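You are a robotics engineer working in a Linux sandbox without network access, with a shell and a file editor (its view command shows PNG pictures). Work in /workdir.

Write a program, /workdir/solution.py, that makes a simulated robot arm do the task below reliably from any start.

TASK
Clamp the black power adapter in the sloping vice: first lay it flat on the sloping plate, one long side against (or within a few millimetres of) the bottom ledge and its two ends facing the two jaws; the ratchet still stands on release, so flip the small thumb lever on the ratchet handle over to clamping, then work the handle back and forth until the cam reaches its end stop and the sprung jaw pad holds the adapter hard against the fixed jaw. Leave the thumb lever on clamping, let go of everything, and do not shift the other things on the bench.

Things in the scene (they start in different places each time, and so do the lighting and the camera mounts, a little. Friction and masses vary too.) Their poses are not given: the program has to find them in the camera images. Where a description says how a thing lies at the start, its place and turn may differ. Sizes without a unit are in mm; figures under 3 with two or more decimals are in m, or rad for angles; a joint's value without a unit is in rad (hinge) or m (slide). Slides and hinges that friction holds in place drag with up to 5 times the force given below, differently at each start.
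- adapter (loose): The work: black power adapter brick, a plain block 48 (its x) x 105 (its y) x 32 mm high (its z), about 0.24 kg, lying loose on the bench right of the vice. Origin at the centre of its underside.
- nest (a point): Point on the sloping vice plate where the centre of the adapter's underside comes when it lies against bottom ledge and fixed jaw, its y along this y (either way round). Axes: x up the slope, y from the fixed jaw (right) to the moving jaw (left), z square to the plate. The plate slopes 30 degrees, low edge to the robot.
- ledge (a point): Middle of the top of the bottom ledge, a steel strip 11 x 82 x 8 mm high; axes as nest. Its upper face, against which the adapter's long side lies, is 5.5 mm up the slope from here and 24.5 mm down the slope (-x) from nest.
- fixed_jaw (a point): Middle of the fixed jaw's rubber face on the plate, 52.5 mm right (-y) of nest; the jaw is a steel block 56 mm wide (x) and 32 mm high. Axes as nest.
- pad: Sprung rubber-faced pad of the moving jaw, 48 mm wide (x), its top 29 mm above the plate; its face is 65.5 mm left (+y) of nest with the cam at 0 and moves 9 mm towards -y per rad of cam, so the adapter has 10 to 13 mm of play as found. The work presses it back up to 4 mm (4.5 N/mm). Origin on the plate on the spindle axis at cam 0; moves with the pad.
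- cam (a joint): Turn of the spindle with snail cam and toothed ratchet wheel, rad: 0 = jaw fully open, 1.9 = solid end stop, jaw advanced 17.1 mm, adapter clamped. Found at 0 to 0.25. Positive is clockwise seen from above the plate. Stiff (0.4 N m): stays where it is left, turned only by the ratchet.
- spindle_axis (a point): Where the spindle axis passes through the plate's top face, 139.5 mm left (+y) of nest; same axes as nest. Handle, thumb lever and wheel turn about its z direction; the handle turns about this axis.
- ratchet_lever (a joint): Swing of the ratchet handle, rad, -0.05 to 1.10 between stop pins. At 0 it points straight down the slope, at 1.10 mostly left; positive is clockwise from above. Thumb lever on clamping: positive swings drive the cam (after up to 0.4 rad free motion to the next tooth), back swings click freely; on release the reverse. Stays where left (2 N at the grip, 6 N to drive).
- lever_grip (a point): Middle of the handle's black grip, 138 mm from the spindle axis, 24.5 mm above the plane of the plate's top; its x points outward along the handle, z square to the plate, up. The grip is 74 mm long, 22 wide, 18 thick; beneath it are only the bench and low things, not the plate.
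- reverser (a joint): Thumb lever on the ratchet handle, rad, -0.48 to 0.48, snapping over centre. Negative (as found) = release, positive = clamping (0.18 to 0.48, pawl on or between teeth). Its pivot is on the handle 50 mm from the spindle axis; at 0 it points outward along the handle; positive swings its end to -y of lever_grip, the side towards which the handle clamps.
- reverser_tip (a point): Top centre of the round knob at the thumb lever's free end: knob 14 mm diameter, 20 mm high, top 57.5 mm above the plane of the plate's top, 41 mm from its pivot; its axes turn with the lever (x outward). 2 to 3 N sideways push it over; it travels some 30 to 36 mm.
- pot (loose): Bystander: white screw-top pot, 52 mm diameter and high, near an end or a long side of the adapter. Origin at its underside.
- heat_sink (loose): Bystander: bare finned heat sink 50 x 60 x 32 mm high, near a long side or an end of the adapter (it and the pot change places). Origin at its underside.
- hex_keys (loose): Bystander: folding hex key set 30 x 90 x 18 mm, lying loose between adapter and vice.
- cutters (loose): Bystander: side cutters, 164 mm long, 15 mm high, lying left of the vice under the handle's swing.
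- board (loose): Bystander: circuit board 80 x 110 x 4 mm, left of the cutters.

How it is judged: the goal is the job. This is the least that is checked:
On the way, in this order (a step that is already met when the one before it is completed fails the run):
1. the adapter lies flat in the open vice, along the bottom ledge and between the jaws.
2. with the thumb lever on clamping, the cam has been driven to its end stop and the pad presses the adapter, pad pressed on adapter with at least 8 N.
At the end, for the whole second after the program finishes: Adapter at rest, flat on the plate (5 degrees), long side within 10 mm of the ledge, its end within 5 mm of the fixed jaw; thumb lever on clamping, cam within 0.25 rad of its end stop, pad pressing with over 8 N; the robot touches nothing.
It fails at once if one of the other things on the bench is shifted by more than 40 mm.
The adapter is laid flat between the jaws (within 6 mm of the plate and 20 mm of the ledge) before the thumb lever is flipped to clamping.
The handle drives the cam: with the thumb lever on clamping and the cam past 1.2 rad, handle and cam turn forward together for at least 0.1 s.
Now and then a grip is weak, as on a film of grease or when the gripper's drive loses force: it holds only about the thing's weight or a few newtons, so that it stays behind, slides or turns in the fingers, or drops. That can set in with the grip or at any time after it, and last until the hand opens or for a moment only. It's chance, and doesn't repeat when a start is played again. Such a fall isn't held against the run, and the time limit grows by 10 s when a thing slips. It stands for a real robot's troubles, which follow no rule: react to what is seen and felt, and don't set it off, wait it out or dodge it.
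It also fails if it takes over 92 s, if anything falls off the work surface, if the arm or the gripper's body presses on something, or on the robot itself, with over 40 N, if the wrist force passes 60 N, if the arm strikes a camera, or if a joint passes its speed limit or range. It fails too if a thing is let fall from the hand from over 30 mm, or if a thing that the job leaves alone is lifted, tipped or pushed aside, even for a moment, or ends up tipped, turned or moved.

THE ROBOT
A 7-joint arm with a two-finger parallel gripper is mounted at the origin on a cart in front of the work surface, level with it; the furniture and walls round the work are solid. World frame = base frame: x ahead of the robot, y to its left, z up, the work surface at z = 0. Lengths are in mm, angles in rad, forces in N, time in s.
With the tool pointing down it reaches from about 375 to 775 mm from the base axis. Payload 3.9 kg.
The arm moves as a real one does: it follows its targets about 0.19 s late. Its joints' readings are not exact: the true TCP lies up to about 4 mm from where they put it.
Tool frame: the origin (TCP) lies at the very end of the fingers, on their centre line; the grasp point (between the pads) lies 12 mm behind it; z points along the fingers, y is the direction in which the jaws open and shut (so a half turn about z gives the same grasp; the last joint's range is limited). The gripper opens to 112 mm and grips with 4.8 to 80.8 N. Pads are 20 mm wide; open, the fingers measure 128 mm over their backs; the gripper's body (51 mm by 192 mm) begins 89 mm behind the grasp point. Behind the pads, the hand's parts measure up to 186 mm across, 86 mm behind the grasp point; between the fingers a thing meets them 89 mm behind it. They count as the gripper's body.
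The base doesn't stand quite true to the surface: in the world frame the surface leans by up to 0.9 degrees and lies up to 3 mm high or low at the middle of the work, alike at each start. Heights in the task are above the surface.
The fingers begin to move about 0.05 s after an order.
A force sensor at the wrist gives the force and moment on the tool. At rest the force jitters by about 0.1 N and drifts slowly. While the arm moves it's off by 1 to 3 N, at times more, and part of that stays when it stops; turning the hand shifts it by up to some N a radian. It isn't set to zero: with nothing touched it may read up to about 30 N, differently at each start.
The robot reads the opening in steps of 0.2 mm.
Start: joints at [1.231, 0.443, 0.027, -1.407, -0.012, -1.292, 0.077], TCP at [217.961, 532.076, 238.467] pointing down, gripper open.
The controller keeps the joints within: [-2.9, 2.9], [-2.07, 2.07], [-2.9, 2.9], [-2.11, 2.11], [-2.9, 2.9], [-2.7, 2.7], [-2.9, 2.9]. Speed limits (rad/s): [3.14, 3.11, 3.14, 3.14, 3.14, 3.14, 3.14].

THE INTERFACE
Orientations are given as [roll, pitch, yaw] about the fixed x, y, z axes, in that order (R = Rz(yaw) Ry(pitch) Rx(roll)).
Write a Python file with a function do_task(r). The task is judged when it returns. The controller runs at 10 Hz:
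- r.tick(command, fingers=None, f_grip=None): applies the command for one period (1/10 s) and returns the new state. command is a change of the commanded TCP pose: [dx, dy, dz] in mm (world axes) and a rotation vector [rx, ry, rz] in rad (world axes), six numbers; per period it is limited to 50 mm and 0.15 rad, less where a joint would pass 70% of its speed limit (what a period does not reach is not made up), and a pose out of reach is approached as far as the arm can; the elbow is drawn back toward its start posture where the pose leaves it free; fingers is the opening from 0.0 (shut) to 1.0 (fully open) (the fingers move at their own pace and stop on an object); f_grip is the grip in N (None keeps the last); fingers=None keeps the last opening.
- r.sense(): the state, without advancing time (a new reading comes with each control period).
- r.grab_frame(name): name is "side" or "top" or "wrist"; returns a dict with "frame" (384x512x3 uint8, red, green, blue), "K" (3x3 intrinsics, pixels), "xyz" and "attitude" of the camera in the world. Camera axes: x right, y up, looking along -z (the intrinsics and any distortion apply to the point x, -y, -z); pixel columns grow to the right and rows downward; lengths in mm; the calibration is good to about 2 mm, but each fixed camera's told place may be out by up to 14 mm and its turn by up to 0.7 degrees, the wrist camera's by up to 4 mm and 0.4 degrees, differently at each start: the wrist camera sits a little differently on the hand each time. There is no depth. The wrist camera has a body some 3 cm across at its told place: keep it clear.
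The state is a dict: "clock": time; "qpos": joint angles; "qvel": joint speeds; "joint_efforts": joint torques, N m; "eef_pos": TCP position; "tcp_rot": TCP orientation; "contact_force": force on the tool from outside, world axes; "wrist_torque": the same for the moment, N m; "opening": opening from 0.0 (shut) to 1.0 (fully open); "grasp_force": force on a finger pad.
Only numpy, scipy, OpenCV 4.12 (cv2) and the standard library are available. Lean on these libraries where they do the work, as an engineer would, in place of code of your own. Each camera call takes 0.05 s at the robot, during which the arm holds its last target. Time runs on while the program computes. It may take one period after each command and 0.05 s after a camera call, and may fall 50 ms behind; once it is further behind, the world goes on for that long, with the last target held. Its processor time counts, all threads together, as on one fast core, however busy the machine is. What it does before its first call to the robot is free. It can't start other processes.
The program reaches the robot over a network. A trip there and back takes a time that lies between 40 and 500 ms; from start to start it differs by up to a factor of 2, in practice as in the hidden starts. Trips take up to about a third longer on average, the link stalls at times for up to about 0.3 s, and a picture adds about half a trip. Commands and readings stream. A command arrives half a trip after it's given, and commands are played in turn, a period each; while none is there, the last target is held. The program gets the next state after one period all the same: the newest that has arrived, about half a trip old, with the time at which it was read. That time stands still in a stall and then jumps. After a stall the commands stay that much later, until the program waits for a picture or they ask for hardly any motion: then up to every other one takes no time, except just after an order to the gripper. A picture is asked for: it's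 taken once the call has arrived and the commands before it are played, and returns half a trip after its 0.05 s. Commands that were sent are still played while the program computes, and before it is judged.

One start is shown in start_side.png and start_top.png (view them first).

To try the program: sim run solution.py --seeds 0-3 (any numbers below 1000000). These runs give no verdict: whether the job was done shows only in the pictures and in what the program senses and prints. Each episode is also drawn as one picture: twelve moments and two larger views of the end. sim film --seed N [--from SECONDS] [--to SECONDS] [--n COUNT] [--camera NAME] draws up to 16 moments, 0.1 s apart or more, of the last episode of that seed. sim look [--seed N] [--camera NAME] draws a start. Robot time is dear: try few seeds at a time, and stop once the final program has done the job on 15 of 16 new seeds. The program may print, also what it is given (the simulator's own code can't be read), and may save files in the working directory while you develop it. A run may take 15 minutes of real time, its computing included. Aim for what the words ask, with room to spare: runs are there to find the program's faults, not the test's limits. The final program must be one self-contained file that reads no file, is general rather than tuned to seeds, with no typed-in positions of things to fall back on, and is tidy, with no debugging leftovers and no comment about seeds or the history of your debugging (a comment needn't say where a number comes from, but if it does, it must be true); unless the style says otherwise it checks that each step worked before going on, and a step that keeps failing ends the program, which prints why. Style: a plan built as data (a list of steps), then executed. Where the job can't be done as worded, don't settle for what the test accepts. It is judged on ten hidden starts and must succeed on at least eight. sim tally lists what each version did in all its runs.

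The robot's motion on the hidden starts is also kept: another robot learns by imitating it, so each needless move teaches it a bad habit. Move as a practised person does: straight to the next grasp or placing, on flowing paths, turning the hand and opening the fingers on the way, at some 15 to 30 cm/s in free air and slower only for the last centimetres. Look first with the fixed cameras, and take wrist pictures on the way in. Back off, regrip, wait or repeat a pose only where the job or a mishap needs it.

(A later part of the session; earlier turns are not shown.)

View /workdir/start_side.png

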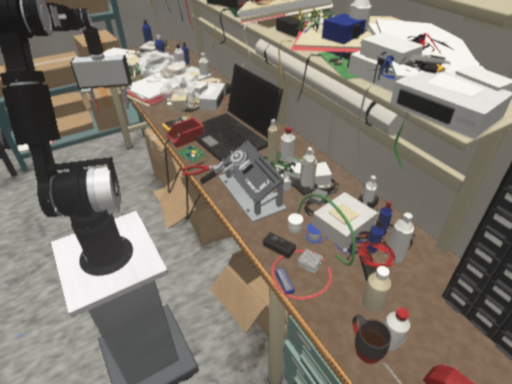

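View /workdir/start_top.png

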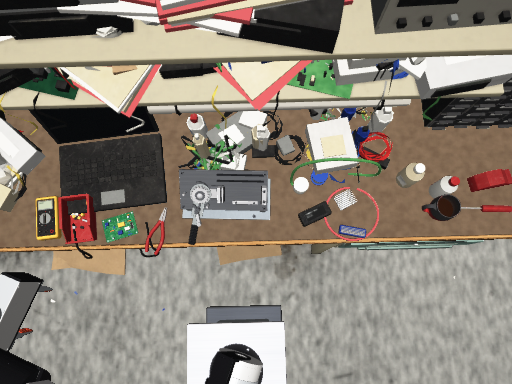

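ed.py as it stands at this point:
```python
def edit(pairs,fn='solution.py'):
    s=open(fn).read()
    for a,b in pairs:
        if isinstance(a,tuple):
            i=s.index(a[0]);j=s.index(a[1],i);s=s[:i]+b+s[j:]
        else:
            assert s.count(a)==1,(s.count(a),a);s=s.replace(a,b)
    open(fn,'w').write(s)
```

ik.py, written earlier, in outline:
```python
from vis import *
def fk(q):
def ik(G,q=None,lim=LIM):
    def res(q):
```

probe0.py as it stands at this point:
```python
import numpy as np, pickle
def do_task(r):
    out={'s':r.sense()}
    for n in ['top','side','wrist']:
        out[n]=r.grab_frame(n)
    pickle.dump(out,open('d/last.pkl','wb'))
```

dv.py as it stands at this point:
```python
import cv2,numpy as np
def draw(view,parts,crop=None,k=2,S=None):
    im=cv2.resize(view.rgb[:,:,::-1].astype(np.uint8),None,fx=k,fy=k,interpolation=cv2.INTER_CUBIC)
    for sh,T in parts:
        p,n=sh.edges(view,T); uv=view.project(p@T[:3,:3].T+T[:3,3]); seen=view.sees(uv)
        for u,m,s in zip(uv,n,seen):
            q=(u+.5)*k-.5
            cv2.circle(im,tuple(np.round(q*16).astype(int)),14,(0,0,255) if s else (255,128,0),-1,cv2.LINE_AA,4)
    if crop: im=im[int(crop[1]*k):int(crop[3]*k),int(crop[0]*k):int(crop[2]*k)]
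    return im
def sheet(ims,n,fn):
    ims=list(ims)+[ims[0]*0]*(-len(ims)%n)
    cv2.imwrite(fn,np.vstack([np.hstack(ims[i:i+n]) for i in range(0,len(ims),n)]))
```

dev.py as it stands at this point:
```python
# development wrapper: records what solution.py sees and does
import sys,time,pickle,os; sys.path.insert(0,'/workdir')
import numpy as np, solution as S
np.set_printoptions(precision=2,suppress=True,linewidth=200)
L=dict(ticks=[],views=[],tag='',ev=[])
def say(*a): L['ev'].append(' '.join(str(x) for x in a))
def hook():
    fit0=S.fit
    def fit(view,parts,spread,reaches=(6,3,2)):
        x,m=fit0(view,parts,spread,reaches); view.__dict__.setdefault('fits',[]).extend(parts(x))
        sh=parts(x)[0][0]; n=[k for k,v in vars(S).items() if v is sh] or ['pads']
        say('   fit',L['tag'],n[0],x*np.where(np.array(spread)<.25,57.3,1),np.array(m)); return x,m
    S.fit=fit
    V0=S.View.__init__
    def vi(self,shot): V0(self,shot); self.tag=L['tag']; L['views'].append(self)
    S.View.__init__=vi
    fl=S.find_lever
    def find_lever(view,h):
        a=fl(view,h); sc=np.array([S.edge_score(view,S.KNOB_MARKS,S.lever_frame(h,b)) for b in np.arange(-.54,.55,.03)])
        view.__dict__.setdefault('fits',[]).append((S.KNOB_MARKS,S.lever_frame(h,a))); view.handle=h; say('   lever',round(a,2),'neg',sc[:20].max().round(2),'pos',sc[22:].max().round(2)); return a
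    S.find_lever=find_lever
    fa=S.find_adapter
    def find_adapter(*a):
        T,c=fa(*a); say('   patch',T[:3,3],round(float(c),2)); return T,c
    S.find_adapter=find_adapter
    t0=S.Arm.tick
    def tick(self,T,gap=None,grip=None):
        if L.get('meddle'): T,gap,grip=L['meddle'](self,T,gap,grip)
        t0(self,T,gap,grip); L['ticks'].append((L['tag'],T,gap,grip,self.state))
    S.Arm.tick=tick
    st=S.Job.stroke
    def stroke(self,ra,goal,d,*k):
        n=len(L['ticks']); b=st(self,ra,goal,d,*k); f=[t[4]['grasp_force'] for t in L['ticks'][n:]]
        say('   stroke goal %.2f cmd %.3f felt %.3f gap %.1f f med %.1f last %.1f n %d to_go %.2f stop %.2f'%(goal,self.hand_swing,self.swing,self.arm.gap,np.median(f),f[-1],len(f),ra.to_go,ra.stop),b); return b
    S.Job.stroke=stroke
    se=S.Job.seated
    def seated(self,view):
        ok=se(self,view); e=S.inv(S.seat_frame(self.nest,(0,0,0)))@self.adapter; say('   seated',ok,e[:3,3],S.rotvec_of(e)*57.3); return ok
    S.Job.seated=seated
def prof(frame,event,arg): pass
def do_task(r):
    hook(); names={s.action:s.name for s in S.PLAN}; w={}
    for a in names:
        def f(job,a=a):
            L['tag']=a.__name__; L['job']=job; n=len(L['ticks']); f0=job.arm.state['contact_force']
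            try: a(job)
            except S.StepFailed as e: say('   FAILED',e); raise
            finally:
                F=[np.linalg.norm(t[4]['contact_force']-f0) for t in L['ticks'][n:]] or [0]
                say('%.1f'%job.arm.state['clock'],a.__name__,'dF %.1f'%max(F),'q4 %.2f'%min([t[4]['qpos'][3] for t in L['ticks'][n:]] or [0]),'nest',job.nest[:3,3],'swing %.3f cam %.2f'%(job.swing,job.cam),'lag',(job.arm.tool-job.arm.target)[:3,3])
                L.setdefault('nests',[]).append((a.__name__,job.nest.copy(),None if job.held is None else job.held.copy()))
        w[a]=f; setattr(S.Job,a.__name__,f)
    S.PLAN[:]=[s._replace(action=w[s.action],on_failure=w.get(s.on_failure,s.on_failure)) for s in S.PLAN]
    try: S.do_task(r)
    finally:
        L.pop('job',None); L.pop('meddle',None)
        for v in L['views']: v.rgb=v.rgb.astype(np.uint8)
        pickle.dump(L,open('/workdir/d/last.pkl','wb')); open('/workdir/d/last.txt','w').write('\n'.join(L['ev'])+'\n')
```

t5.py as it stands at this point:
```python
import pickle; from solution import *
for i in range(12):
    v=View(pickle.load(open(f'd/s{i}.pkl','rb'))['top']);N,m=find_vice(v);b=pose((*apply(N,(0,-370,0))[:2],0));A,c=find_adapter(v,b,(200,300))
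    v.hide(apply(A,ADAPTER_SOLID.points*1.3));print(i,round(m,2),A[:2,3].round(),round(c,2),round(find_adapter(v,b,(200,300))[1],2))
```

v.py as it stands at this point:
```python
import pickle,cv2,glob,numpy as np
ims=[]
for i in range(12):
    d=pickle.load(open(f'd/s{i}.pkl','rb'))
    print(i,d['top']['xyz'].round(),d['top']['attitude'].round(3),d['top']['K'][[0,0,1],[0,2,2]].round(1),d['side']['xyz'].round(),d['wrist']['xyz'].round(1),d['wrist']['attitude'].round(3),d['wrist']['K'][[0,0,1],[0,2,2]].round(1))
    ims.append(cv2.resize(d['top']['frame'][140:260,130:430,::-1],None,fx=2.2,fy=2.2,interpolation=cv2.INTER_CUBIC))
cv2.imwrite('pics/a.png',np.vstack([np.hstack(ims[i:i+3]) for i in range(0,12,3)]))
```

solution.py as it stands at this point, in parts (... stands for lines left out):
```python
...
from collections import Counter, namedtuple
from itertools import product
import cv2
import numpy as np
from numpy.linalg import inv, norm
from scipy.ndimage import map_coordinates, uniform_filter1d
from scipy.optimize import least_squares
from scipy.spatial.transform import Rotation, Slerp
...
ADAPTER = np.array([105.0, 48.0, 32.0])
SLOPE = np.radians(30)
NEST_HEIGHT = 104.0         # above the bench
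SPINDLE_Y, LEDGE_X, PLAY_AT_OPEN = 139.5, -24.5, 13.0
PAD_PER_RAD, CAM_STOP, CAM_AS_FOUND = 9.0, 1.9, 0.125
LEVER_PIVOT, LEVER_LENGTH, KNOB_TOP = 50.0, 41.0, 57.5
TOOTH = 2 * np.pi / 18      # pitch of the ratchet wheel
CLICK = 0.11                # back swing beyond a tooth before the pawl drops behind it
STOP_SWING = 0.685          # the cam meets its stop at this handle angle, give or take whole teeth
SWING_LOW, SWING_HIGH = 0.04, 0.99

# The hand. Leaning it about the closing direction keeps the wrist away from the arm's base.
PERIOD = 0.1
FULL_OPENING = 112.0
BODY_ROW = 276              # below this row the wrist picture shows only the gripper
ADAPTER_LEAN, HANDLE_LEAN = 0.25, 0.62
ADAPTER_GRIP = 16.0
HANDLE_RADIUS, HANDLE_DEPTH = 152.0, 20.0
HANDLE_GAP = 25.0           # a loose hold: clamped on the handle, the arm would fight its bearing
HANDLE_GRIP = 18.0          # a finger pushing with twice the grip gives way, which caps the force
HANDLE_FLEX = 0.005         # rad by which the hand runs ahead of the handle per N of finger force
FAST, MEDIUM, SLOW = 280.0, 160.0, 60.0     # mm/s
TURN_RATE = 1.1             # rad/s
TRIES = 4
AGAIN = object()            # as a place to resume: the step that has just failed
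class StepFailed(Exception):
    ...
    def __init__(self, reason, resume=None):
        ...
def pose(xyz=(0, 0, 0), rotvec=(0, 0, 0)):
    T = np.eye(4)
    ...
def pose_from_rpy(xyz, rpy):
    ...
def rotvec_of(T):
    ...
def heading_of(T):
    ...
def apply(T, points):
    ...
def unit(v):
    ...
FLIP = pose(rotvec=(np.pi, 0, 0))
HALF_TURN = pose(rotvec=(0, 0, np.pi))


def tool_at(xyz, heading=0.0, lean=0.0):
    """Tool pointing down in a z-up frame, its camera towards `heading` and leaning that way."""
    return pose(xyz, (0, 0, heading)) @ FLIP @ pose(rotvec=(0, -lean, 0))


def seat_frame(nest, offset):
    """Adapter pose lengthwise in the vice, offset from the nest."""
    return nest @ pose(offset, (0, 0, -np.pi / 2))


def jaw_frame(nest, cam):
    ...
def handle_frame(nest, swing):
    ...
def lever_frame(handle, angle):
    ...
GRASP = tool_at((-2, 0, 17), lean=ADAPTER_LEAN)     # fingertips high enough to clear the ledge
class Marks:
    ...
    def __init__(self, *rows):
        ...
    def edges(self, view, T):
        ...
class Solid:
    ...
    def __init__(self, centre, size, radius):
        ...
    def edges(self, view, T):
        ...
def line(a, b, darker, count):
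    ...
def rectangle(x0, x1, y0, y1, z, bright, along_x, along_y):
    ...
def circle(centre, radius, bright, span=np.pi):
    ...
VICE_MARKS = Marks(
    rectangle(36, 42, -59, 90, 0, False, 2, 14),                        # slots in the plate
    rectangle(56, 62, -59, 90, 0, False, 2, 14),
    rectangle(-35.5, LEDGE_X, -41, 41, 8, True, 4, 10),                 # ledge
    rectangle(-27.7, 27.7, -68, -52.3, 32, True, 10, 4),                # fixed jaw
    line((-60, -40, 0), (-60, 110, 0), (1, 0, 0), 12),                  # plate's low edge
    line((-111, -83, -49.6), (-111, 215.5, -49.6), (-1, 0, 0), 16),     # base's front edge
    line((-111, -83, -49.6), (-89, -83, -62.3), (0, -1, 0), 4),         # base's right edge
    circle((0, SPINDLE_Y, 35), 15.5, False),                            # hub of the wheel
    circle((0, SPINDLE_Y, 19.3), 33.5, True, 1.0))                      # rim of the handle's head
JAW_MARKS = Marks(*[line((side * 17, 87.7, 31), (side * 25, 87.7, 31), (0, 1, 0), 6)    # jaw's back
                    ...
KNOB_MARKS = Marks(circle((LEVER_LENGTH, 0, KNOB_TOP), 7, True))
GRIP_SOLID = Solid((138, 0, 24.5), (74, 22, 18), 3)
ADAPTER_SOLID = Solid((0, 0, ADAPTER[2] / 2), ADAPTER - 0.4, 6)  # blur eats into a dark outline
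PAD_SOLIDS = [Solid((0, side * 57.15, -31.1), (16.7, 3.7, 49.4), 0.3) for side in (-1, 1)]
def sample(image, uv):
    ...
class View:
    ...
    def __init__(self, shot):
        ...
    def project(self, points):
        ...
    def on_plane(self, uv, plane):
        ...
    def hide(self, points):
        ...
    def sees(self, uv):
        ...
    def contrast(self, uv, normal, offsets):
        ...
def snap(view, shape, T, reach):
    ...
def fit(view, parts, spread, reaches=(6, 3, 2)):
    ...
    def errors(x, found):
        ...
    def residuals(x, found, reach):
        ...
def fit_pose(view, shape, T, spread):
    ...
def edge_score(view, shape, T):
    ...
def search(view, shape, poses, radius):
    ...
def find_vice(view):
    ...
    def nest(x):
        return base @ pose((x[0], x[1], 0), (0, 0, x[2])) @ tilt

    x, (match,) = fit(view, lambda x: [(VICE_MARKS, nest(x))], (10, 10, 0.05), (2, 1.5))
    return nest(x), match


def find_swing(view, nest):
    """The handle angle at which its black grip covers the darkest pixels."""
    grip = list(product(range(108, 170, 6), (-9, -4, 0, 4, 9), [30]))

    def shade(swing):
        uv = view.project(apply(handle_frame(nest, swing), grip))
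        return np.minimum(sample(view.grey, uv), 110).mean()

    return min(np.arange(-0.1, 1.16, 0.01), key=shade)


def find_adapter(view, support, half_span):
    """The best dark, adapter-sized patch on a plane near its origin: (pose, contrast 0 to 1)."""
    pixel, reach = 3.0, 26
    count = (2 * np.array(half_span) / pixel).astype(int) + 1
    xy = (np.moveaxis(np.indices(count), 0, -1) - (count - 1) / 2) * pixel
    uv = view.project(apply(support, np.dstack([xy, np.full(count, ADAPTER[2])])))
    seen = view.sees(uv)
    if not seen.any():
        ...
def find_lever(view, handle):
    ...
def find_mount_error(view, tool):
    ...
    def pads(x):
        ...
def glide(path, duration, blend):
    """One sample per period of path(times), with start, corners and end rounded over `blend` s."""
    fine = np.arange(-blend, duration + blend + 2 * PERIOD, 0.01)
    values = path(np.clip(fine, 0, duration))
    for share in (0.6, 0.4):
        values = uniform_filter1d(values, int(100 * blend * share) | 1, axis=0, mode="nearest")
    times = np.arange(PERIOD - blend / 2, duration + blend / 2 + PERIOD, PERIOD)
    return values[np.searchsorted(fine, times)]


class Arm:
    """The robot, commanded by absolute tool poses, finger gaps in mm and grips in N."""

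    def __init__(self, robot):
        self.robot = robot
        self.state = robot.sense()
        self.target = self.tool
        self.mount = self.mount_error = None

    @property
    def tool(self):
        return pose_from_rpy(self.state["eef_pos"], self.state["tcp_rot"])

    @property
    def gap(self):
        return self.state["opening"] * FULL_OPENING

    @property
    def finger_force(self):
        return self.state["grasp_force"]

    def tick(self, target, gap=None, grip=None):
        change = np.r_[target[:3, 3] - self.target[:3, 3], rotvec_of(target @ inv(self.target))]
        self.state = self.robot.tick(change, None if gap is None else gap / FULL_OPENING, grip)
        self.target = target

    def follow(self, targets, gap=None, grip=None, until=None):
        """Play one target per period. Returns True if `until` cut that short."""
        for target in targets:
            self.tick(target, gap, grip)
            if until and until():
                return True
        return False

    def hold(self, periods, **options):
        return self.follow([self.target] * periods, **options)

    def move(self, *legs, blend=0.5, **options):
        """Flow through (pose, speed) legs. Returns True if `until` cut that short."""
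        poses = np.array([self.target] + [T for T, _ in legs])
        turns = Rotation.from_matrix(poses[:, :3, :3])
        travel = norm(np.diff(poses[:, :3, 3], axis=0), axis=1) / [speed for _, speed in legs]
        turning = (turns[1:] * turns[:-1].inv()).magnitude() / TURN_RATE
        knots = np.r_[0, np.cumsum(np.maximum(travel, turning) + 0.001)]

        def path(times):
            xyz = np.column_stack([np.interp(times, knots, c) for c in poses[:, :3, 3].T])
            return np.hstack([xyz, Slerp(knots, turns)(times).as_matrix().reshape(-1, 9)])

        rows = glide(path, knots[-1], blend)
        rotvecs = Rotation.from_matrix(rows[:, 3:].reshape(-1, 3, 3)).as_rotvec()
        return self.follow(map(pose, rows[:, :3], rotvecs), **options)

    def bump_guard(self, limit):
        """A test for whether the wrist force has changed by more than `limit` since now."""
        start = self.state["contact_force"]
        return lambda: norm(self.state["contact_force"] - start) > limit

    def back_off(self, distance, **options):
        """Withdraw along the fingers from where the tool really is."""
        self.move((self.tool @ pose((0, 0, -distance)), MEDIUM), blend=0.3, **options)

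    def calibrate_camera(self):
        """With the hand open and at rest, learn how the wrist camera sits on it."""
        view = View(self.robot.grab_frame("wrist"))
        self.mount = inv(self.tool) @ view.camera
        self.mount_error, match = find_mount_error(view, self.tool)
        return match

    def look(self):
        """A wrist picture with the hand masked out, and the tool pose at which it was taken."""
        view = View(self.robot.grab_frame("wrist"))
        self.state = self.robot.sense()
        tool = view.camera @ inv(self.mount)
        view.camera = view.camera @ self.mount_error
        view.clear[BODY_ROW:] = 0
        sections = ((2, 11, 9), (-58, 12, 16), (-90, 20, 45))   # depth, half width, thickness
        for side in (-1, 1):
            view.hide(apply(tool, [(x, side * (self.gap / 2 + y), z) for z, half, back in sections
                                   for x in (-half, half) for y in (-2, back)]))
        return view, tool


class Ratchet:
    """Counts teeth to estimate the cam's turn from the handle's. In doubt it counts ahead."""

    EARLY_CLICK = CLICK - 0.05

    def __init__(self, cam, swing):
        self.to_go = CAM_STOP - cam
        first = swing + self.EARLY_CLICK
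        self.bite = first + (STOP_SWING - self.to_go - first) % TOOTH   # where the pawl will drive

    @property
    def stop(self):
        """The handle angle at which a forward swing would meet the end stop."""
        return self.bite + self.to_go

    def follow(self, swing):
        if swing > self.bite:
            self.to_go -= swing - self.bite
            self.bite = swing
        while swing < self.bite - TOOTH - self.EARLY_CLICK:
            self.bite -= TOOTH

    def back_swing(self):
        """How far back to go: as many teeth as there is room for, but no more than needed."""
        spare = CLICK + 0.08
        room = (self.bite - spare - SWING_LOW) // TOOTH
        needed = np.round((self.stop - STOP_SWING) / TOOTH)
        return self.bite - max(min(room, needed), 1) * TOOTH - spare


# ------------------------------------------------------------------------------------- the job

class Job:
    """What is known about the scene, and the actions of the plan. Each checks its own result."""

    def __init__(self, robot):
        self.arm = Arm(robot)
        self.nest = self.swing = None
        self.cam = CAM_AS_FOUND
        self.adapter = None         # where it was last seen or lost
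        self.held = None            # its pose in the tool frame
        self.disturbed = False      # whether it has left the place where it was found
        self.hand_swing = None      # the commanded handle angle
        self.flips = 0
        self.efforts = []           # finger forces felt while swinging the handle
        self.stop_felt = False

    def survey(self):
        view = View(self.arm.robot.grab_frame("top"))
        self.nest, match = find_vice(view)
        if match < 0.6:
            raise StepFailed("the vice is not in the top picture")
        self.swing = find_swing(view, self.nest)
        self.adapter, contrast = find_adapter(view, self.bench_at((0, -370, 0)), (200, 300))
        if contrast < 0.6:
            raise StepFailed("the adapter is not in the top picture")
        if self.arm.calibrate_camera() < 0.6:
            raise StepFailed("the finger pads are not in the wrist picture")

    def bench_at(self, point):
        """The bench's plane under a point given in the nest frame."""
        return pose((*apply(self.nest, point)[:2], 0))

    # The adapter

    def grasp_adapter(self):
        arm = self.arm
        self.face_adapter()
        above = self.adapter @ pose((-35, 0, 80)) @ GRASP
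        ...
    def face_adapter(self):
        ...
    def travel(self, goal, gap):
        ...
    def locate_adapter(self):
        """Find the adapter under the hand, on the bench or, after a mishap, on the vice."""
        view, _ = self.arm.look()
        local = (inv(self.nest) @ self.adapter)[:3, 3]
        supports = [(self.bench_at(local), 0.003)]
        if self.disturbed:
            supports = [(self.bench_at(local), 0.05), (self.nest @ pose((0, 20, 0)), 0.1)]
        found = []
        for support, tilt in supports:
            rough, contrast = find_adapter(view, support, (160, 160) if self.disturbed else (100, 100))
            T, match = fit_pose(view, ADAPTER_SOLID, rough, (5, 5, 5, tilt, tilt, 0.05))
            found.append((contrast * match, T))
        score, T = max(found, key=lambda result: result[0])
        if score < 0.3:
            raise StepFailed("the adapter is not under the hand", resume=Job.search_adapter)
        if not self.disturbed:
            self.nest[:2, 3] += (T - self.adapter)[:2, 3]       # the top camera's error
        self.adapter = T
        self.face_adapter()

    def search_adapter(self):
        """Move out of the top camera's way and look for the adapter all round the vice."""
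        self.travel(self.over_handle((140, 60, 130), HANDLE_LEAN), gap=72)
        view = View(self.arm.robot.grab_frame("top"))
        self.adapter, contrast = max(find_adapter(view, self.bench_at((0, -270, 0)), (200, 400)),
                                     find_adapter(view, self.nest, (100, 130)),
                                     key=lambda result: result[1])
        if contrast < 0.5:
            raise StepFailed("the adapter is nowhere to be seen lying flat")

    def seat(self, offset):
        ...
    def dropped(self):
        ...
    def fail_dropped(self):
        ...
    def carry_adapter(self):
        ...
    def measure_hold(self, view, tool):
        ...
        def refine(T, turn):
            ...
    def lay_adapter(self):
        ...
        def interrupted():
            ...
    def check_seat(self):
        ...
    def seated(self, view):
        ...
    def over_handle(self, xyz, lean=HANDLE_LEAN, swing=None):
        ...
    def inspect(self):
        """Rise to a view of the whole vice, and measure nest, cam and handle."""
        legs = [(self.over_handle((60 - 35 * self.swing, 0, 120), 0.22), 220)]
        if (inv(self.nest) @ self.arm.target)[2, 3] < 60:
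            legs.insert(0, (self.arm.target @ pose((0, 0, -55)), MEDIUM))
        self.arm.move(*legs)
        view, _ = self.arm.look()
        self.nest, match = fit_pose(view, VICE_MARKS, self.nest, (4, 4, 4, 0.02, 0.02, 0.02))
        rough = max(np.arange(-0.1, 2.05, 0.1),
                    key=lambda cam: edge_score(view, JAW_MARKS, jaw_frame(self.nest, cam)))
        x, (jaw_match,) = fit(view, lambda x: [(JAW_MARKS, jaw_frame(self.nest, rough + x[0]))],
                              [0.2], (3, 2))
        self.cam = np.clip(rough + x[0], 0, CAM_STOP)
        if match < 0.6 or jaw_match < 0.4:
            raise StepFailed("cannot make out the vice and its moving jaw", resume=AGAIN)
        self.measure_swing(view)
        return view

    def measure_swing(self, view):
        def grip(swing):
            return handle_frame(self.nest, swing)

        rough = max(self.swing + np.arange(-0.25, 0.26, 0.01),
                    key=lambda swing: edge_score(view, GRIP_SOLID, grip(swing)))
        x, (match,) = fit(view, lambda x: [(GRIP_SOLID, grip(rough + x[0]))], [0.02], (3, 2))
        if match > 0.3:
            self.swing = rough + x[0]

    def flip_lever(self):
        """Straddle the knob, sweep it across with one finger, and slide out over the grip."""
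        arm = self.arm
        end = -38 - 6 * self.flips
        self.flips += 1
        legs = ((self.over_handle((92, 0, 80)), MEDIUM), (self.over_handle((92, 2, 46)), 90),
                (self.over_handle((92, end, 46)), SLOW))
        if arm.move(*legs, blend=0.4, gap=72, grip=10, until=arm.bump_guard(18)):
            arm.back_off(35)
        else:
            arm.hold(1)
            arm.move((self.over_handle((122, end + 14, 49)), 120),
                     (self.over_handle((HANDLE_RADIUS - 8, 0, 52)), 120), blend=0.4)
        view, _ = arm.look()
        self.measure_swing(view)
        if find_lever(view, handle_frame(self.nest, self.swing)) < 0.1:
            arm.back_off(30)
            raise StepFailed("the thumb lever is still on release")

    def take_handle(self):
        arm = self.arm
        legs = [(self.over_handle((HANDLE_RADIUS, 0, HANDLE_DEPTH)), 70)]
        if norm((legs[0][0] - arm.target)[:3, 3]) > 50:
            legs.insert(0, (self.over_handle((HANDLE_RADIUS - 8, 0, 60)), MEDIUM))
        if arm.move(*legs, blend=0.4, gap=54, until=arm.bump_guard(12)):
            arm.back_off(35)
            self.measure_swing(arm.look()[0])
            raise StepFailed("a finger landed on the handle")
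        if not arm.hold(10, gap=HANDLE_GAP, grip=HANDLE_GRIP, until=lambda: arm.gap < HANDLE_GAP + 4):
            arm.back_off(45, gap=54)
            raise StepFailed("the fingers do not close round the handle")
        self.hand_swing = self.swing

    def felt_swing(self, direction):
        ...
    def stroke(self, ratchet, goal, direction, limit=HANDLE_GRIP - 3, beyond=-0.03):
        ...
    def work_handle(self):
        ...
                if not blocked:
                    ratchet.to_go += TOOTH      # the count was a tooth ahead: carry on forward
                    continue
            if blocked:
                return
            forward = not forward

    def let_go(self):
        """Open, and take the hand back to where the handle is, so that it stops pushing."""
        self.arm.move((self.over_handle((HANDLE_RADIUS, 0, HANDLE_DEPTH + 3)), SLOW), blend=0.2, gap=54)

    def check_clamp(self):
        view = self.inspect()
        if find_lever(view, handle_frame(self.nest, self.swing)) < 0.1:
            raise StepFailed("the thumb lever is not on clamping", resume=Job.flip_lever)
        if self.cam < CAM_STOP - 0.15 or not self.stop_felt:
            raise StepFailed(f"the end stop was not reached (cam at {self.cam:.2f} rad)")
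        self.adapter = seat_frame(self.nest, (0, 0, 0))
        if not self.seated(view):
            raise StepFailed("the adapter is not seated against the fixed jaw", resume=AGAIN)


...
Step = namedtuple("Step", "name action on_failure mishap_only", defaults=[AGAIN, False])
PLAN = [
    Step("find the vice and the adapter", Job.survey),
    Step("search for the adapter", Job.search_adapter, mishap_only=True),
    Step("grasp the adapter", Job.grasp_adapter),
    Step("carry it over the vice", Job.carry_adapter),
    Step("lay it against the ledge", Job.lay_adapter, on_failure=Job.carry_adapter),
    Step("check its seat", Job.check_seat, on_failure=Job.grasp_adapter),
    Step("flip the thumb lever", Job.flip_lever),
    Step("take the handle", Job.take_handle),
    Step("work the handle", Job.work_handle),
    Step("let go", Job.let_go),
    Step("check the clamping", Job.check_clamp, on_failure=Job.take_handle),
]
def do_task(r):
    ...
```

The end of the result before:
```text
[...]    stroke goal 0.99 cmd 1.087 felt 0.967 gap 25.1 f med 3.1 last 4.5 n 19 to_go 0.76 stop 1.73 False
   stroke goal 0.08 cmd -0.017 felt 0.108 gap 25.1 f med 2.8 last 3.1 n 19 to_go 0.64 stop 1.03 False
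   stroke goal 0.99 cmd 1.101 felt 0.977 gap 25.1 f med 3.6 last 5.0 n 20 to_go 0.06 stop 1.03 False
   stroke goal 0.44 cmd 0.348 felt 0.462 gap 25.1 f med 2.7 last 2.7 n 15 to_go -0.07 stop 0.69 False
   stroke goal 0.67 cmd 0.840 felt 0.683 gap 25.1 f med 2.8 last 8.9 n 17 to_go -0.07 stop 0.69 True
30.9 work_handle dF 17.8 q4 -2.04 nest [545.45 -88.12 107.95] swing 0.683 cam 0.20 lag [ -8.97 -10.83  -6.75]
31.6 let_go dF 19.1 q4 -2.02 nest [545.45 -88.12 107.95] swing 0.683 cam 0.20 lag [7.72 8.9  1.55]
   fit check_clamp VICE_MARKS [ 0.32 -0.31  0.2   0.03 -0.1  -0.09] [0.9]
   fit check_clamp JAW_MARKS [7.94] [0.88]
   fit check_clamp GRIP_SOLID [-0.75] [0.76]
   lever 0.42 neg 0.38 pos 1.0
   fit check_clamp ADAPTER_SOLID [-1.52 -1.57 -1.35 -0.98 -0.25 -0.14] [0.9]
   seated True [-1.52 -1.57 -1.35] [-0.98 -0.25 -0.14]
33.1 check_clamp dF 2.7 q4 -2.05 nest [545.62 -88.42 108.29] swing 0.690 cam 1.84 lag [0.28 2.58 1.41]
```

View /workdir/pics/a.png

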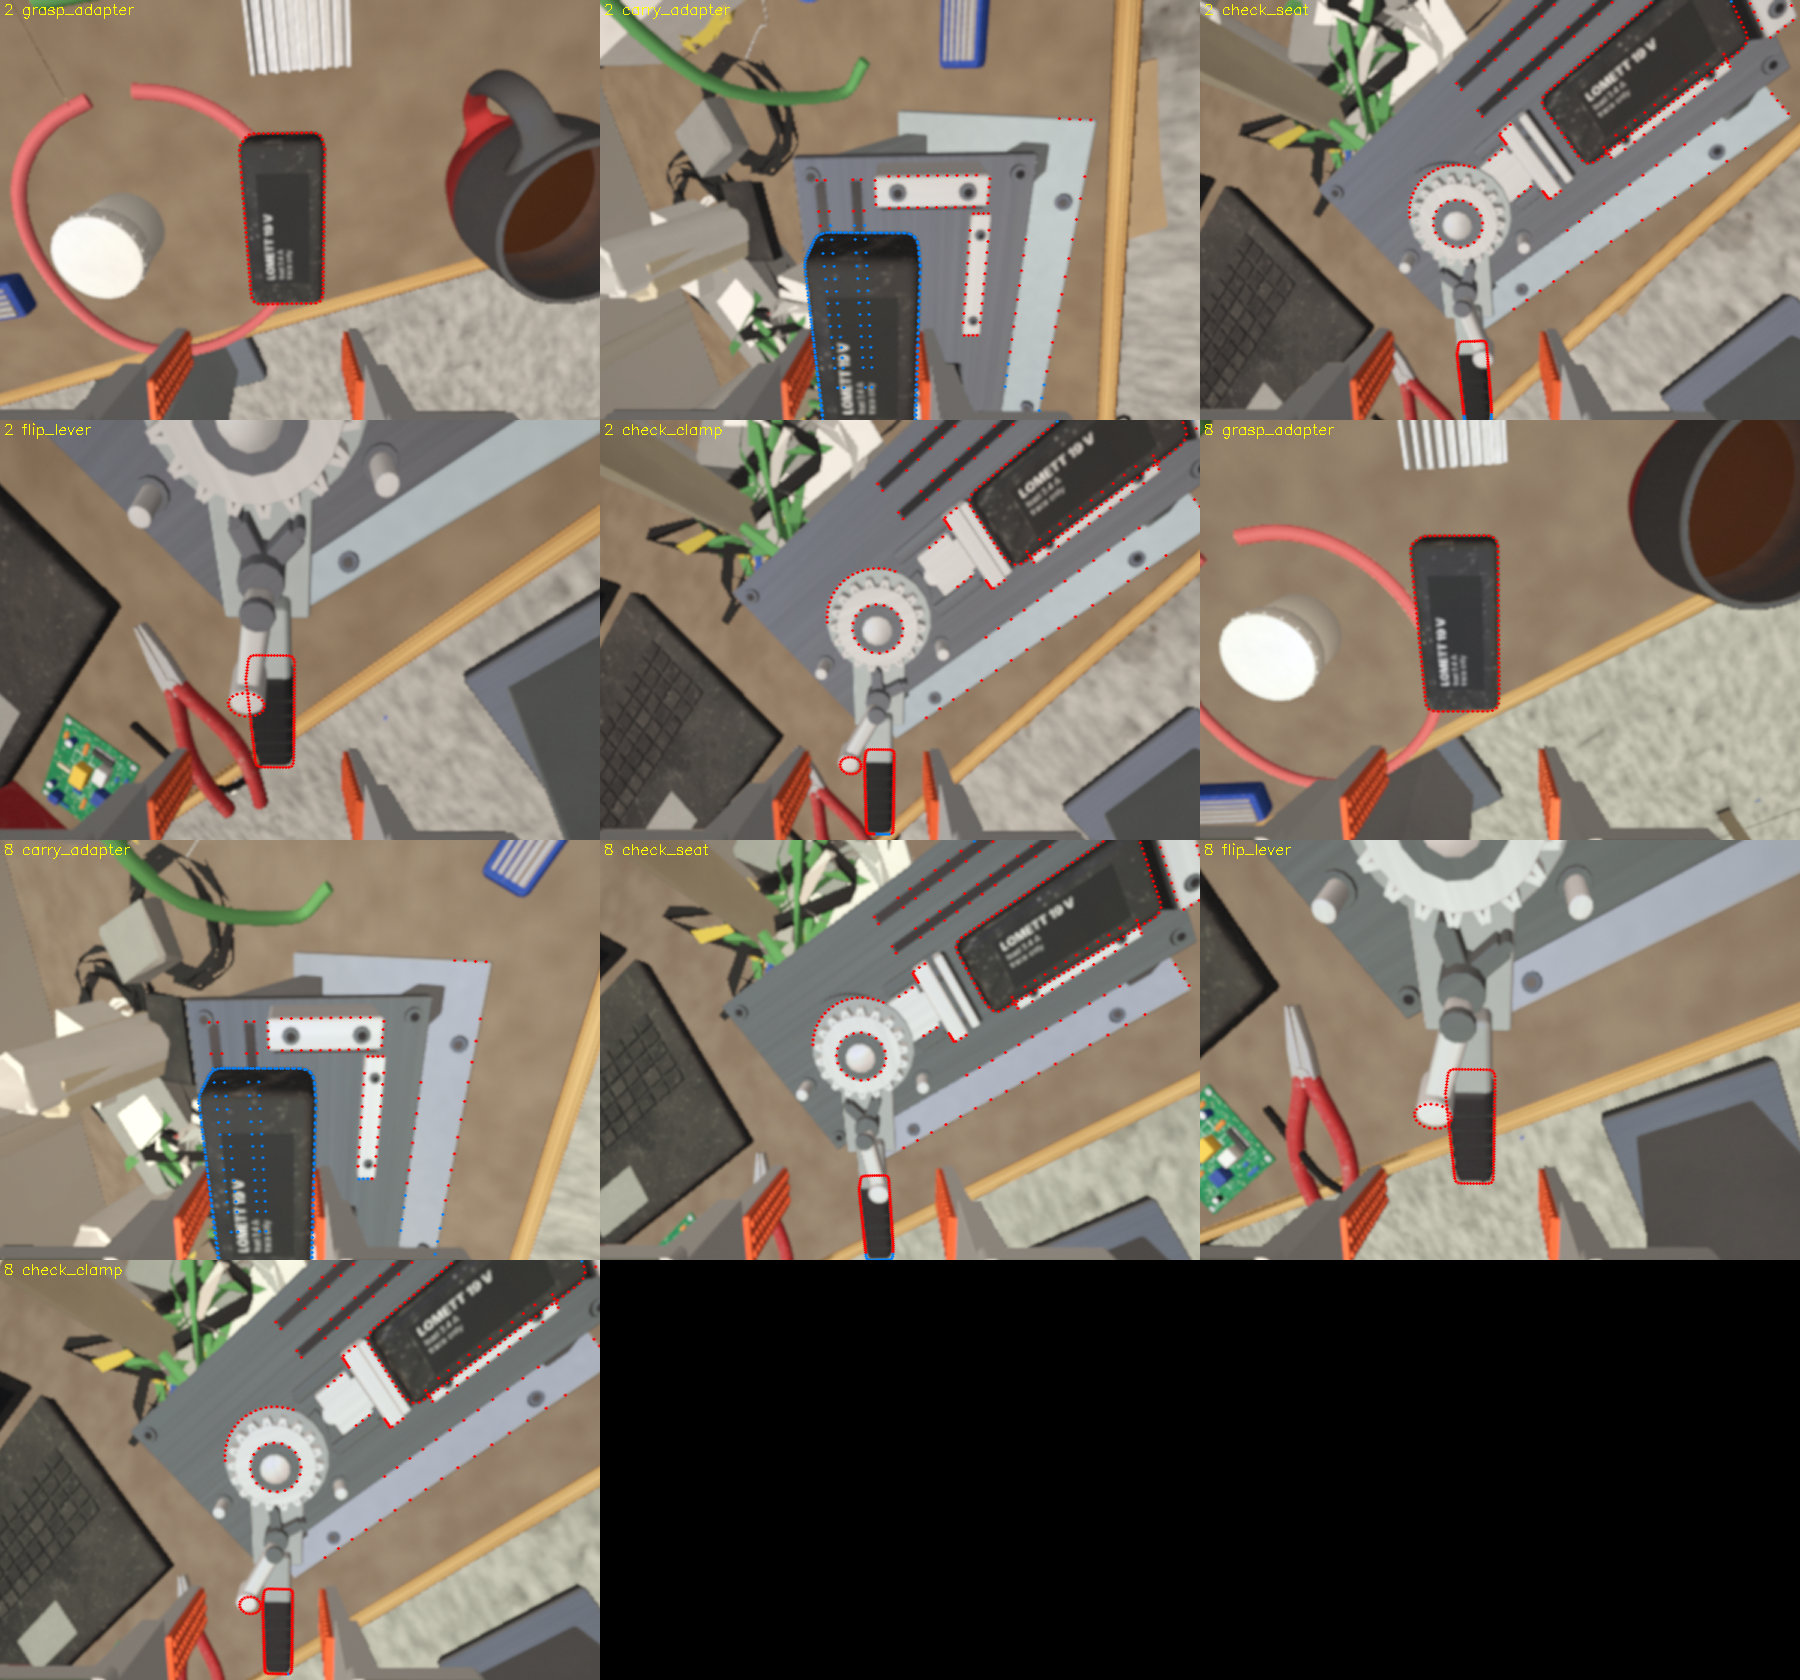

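```bash
cd /workdir; python3 - <<'E'
from ed import edit
edit([
(("STOP_SWING = ","\n\n# The hand."),"""STOP_SWING = 1.035          # the cam meets its stop at this handle angle, give or take whole teeth
SWING_LOW, SWING_HIGH = 0.04, 0.99"""),
(("def find_swing","def find_adapter"),'''def find_swing(view, nest):
    """The handle angle that best explains a bright bar ending in a black grip."""
    bar = list(product(range(60, 96, 5), (-5, 0, 5), [35]))
    grip = list(product(range(108, 170, 6), (-8, -4, 0, 4, 8), [30]))

    def contrast(swing):
        bright, dark = (sample(view.grey, view.project(apply(handle_frame(nest, swing), points)))
                        for points in (bar, grip))
        return 0.5 * bright.mean() - np.minimum(dark, 110).mean()

    return max(np.arange(-0.1, 1.16, 0.01), key=contrast)


'''),
(("class Ratchet","# ------------------------------------------------------------------------------------- the job"),'''class Ratchet:
    """Counts teeth: the handle angles at which the pawl will bite and the cam meet its stop."""

    def __init__(self, cam, swing, lever):
        to_go = CAM_STOP - cam
        free = 0.55 - lever         # the higher the pawl rides on a tooth, the further the next one
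        self.stop = STOP_SWING + TOOTH * round((swing + free + to_go - STOP_SWING) / TOOTH)
        self.bite = self.stop - to_go

    def swing_back(self):
        """Count off as many teeth as fit the swing and are needed; returns the angle to go to."""
        spare = CLICK + 0.07
        room = (self.bite - spare - SWING_LOW) // TOOTH
        teeth = max(min(room, round((self.stop - STOP_SWING) / TOOTH)), 1)
        self.bite -= teeth * TOOTH
        self.stop -= teeth * TOOTH
        return self.bite - spare


'''),
("self.nest = self.swing = None","self.nest = self.swing = self.lever = None"),
("        self.efforts = []           # finger forces felt while swinging the handle\n","        self.effort = None          # the finger force it takes to drive the cam\n"),
("find_adapter(view, self.bench_at((0, -370, 0)), (200, 300))","find_adapter(view, bench_under(self.nest, -370), (230, 300))"),
(("    def bench_at","    # The adapter"),""),
("def seat_frame",'''def bench_under(T, to_left=0.0):
    return pose((T[0, 3], T[1, 3] + to_left, 0))


def seat_frame'''),
(("        local = (inv(self.nest) @ self.adapter)","        found = []"),'''        bench = bench_under(self.adapter)
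        if self.disturbed:          # (support, half span to search, tilt to allow for)
            places = [(bench, 160, 0.05), (self.nest, 160, 0.1)]
        else:
            places = [(bench, 100, 0.003)]
'''),
("for support, tilt in supports:","for support, span, tilt in places:"),
("(160, 160) if self.disturbed else (100, 100)","(span, span)"),
("self.bench_at((0, -270, 0)), (200, 400)","bench_under(self.nest, -270), (230, 400)"),
("""        self.measure_swing(view)
        return view

    def measure_swing(self, view):
""","""        self.measure_handle(view)
        return view

    def measure_handle(self, view):
"""),
("            self.swing = rough + x[0]\n","            self.swing = rough + x[0]\n        self.lever = find_lever(view, handle_frame(self.nest, self.swing))\n"),
("""        view, _ = arm.look()
        self.measure_swing(view)
        if find_lever(view, handle_frame(self.nest, self.swing)) < 0.1:
""","""        self.measure_handle(arm.look()[0])
        if self.lever < 0.1:
"""),
("self.measure_swing(arm.look()[0])","self.measure_handle(arm.look()[0])"),
("        if find_lever(view, handle_frame(self.nest, self.swing)) < 0.1:\n","        if self.lever < 0.1:\n"),
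("CAM_STOP - 0.15","CAM_STOP - 0.2"),
(("    def stroke","    def let_go"),'''    def stroke(self, goal, direction, beyond=-0.03):
        """Swing briskly to `goal`, then gently on until the handle itself is `beyond` it.

        The arm gives under load, so only the felt angle tells how far the handle has come.
        Returns True if the handle stayed behind: it resisted, or pushed the fingers apart.
        """
        arm = self.arm
        limit = min(self.effort + 4, HANDLE_GRIP) if self.effort else HANDLE_GRIP - 3
        angles = [self.hand_swing, goal, goal + 0.35 * direction]
        knots = np.r_[0, np.cumsum(np.abs(np.diff(angles)) / (0.95, 0.14))]
        for angle in glide(lambda times: np.interp(times, knots, angles), knots[-1], 0.4):
            self.hand_swing = angle
            arm.tick(self.over_handle((HANDLE_RADIUS, 0, HANDLE_DEPTH), swing=angle),
                     HANDLE_GAP, limit + 3)
            self.swing = self.felt_swing(direction)
            if arm.finger_force > limit or arm.gap > HANDLE_GAP + 5:
                self.stop_felt = direction > 0 and arm.finger_force > limit
                return True
            if direction * (self.swing - goal) > beyond:
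                return False
        return True

    def work_handle(self):
        """Swing the handle back and forth until it will go no further."""
        ratchet = Ratchet(self.cam, self.swing, self.lever)
        self.stop_felt = False
        for _ in range(8):
            if ratchet.stop < STOP_SWING + TOOTH / 2:
                if self.stroke(ratchet.stop - 0.02, 1, beyond=0.055):
                    return
                ratchet.stop += TOOTH       # the count was a tooth ahead
            elif self.swing < ratchet.bite < SWING_HIGH - 0.12:
                if self.stroke(SWING_HIGH, 1):
                    return
                self.effort = self.arm.finger_force
            ratchet.bite = max(ratchet.bite, self.swing)
            if self.stroke(ratchet.swing_back(), -1):
                return

'''),
("""        view.camera = view.camera @ self.mount_error
        view.clear[BODY_ROW:] = 0
        sections""","""        view.camera = view.camera @ self.mount_error
        if norm((self.tool - self.target)[:3, 3]) > 9:
            self.hold(6)
            self.target = self.tool     # the controller does not make up what it could not reach
        view.clear[BODY_ROW:] = 0
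        sections"""),
("elif self.swing < ratchet.bite < SWING_HIGH","elif ratchet.bite < SWING_HIGH"),
])
edit([(("    def stroke(self","    S.Job.stroke"),'''    def stroke(self,goal,d,**k):
        n=len(L['ticks']); b=st(self,goal,d,**k); f=[t[4]['grasp_force'] for t in L['ticks'][n:]]
        say('   stroke goal %.2f cmd %.3f felt %.3f gap %.1f f med %.1f last %.1f n %d'%(goal,self.hand_swing,self.swing,self.arm.gap,np.median(f),f[-1],len(f)),b); return b
    r0=S.Ratchet.__init__
    def ri(self,cam,swing,lever): r0(self,cam,swing,lever); say('   ratchet lever %.2f free %.2f est %.2f stop %.2f'%(lever,self.bite-swing,.55-lever,self.stop))
    S.Ratchet.__init__=ri
''')],'dev.py')
E
cat > t6.py <<'E'
from ik import *
import solution as S
for x,y,yaw in [(492,-105,.2),(492,-105,-.2),(492,-40,-.2),(492,25,.2),(492,25,-.2),(610,25,-.2),(610,-105,.2)]:
    nest=pose((x,y,106),(0,0,yaw))@pose(rotvec=(0,-np.radians(31),0));o=[]
    P={'pre':S.seat_frame(nest,(26,6,52))@S.GRASP,'seat':S.seat_frame(nest,(0,6,0))@S.GRASP,'up':S.seat_frame(nest,(0,6,0))@S.GRASP@pose((0,0,-55))}
    for th in (0,.5,1.05):
        h=S.handle_frame(nest,th);P['view%g'%th]=h@S.tool_at((60-35*th,0,120),np.pi,.22);P['hd%g'%th]=h@S.tool_at((152,0,20),np.pi,.62);P['hov%g'%th]=h@S.tool_at((144,0,60),np.pi,.62)
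    print(x,y,yaw,' '.join('%s %.2f/%.0f'%(k,ik(G)[0][2],ik(G)[1]) for k,G in P.items()))
E
python3 t6.py
for i in $(seq 12 31); do sim run probe0.py --seeds $i >/dev/null; mv d/last.pkl d/s$i.pkl; done
cat > t5.py <<'E'
import pickle; from solution import *; from dv import *
np.set_printoptions(precision=2,suppress=True,linewidth=200);ims=[]
for i in range(32):
    d=pickle.load(open(f'd/s{i}.pkl','rb'));v=View(d['top']);N,m=find_vice(v);b=bench_under(N,-370);A,c=find_adapter(v,b,(230,300));sw=find_swing(v,N)
    if i>=12: ims.append(draw(v,[(VICE_MARKS,N),(GRIP_SOLID,handle_frame(N,sw)),(ADAPTER_SOLID,A)],(130,140,430,260),1.6))
    E,pm=find_mount_error(View(d['wrist']),pose_from_rpy(d['s']['eef_pos'],d['s']['tcp_rot']))
    v.hide(apply(A,ADAPTER_SOLID.points*1.3));print(i,N[:2,3],round(heading_of(N),2),round(m,2),round(sw,2),A[:2,3].round(),round(heading_of(A),2),round(c,2),round(find_adapter(v,b,(230,300))[1],2),E[:3,3],round(pm,2))
sheet(ims,4,'pics/a.png')
E
python3 t5.py
```

View /workdir/pics/a.png

```text
492 -105 0.2 pre -0.60/0 seat -0.54/0 up -0.61/0 view0 -1.70/1 hd0 -0.67/0 hov0 -0.73/0 view0.5 -1.33/0 hd0.5 -0.50/0 hov0.5 -0.55/0 view1.05 -1.05/0 hd1.05 -0.54/0 hov1.05 -0.60/0
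492 -105 -0.2 pre -0.70/0 seat -0.63/0 up -0.71/0 view0 -0.87/0 hd0 -0.42/0 hov0 -0.47/0 view0.5 -0.81/0 hd0.5 -0.39/0 hov0.5 -0.46/0 view1.05 -1.06/0 hd1.05 -0.41/0 hov1.05 -0.46/0
492 -40 -0.2 pre -0.72/0 seat -0.98/0 up -1.16/0 view0 -0.67/0 hd0 -0.40/0 hov0 -0.44/0 view0.5 -0.93/0 hd0.5 -0.37/0 hov0.5 -0.43/0 view1.05 -1.14/0 hd1.05 -0.37/0 hov1.05 -0.42/0
492 25 0.2 pre -0.62/0 seat -0.55/0 up -0.63/0 view0 -1.33/0 hd0 -0.35/0 hov0 -0.40/0 view0.5 -1.14/0 hd0.5 -0.32/0 hov0.5 -0.38/0 view1.05 -1.14/0 hd1.05 -0.34/0 hov1.05 -0.45/0
492 25 -0.2 pre -0.87/0 seat -1.37/3 up -1.46/6 view0 -0.71/0 hd0 -0.38/0 hov0 -0.42/0 view0.5 -0.94/0 hd0.5 -0.36/0 hov0.5 -0.41/0 view1.05 -1.15/0 hd1.05 -0.32/0 hov1.05 -0.38/0
610 25 -0.2 pre -0.63/0 seat -0.49/0 up -0.61/0 view0 -0.57/0 hd0 -0.31/0 hov0 -0.33/0 view0.5 -0.65/0 hd0.5 -0.29/0 hov0.5 -0.33/0 view1.05 -0.78/0 hd1.05 -0.26/0 hov1.05 -0.31/0
610 -105 0.2 pre -0.45/0 seat -0.40/0 up -0.46/0 view0 -0.48/0 hd0 -0.30/0 hov0 -0.35/0 view0.5 -0.51/0 hd0.5 -0.30/0 hov0.5 -0.35/0 view1.05 -0.55/0 hd1.05 -0.32/0 hov1.05 -0.37/0
0 [590.93 -67.9 ] 0.15 0.97 0.96 [ 508. -405.] 1.99 0.97 0.6 [-3.89 -1.41  0.38] 0.96
1 [571.34  23.42] 0.18 0.94 0.59 [ 459. -500.] 2.72 0.95 0.6 [ 0.22 -1.12  0.12] 0.97
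2 [517.19 -83.05] -0.16 0.99 0.65 [ 498. -477.] 2.83 0.98 0.65 [-2.8  -1.67 -1.17] 0.97
3 [555.62 -83.61] 0.04 0.99 0.77 [ 503. -427.] 1.99 0.97 0.64 [-2.7   0.6   1.61] 0.97
4 [559.55 -44.82] -0.18 0.96 0.7 [ 492. -475.] 2.41 0.96 0.83 [-2.42  1.96 -2.56] 0.95
5 [498.21 -41.55] -0.09 0.96 0.38 [ 554. -403.] 2.93 0.96 0.68 [-3.43  3.78 -0.57] 0.9
6 [562.3  -48.52] 0.17 0.98 0.39 [ 501. -494.] 3.04 0.96 0.65 [-3.75 -0.03  2.71] 0.97
7 [554.92 -19.37] 0.04 0.95 0.12 [ 511. -437.] 2.09 0.95 0.6 [-0.97  0.51  1.06] 0.97
8 [ 544.96 -101.75] 0.0 0.95 0.54 [ 474. -517.] 2.62 0.96 0.66 [-0.85 -0.41  0.72] 0.97
9 [598.99 -95.18] 0.1 0.95 0.57 [ 504. -408.] 2.72 0.96 0.74 [-4.17  0.29  0.98] 0.97
10 [571.38 -81.52] -0.14 0.98 0.34 [ 465. -446.] 2.3 0.97 0.67 [-0.11 -0.99 -2.49] 0.97
11 [516.88 -69.02] -0.18 0.96 0.28 [ 464. -358.] 1.57 0.97 0.67 [-3.2  -1.52 -2.19] 0.97
12 [553.06   7.93] -0.13 0.96 0.95 [ 540. -323.] 2.51 0.97 0.65 [-2.59  1.28  2.91] 0.97
13 [592.79   1.77] -0.09 0.97 0.4 [ 462. -404.] 1.47 0.97 0.6 [-4.28  0.09  1.6 ] 0.96
14 [519.97 -56.57] 0.13 1.0 0.87 [ 560. -430.] 2.2 0.97 0.66 [-3.62 -1.28  0.21] 0.97
15 [559.09 -39.02] 0.07 0.98 0.67 [ 483. -346.] 2.83 0.96 0.67 [0.86 0.82 2.56] 0.97
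16 [ 541.7  -106.69] -0.06 0.97 0.92 [ 471. -474.] 2.72 0.97 0.67 [-1.95 -1.88  1.43] 0.96
17 [486.87 -12.71] -0.05 0.97 0.36 [ 461. -362.] 2.72 0.97 0.53 [-1.7   2.21  3.22] 0.97
18 [ 520.94 -113.81] 0.08 0.92 0.94 [ 531. -430.] 1.05 0.97 0.63 [-3.09 -2.16  1.94] 0.98
19 [565.18 -28.43] -0.18 0.96 0.86 [ 498. -329.] 2.72 0.97 0.7 [-0.79 -0.32 -0.02] 0.93
20 [530.29 -60.26] 0.02 0.97 0.27 [ 571. -436.] 2.2 0.89 0.66 [-2.8   0.48  1.34] 0.96
21 [581.67 -26.29] -0.17 0.94 0.27 [ 472. -315.] 1.36 0.97 0.71 [-2.17  1.49  1.51] 0.97
22 [ 566.15 -116.28] 0.06 0.97 0.19 [ 559. -399.] 2.41 0.94 0.67 [-2.53 -0.4  -1.41] 0.97
23 [564.52 -45.42] -0.16 0.97 0.55 [ 521. -373.] 1.68 0.98 0.7 [-2.47 -0.48  2.8 ] 0.96
24 [547.37 -56.03] 0.01 0.97 0.3 [ 513. -357.] 1.05 0.97 0.67 [ 0.28  3.72 -0.32] 0.91
25 [571.68 -41.73] 0.15 0.92 0.41 [ 477. -442.] 1.78 0.96 0.75 [-0.38 -1.   -0.28] 0.97
26 [476.72 -32.14] -0.12 0.99 0.67 [ 466. -462.] 2.72 0.97 0.7 [-2.15 -2.23  0.22] 0.96
27 [594.26 -43.12] 0.14 0.97 0.44 [ 497. -368.] 1.47 0.97 0.72 [-4.45  0.78 -1.27] 0.97
28 [563.19  11.95] -0.17 0.97 0.58 [ 472. -385.] 2.83 0.98 0.61 [-0.56  1.96 -0.93] 0.97
29 [485.1  -30.62] -0.08 0.96 0.48 [ 565. -407.] 2.41 0.96 0.69 [-2.72 -1.83  1.28] 0.96
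30 [526.64 -87.96] 0.01 0.94 0.26 [ 540. -389.] 2.83 0.96 0.56 [-3.2  -1.43 -2.2 ] 0.96
31 [534.32 -69.85] -0.01 0.97 0.71 [ 542. -419.] 1.57 0.96 0.59 [-5.12  2.34  1.01] 0.96
```

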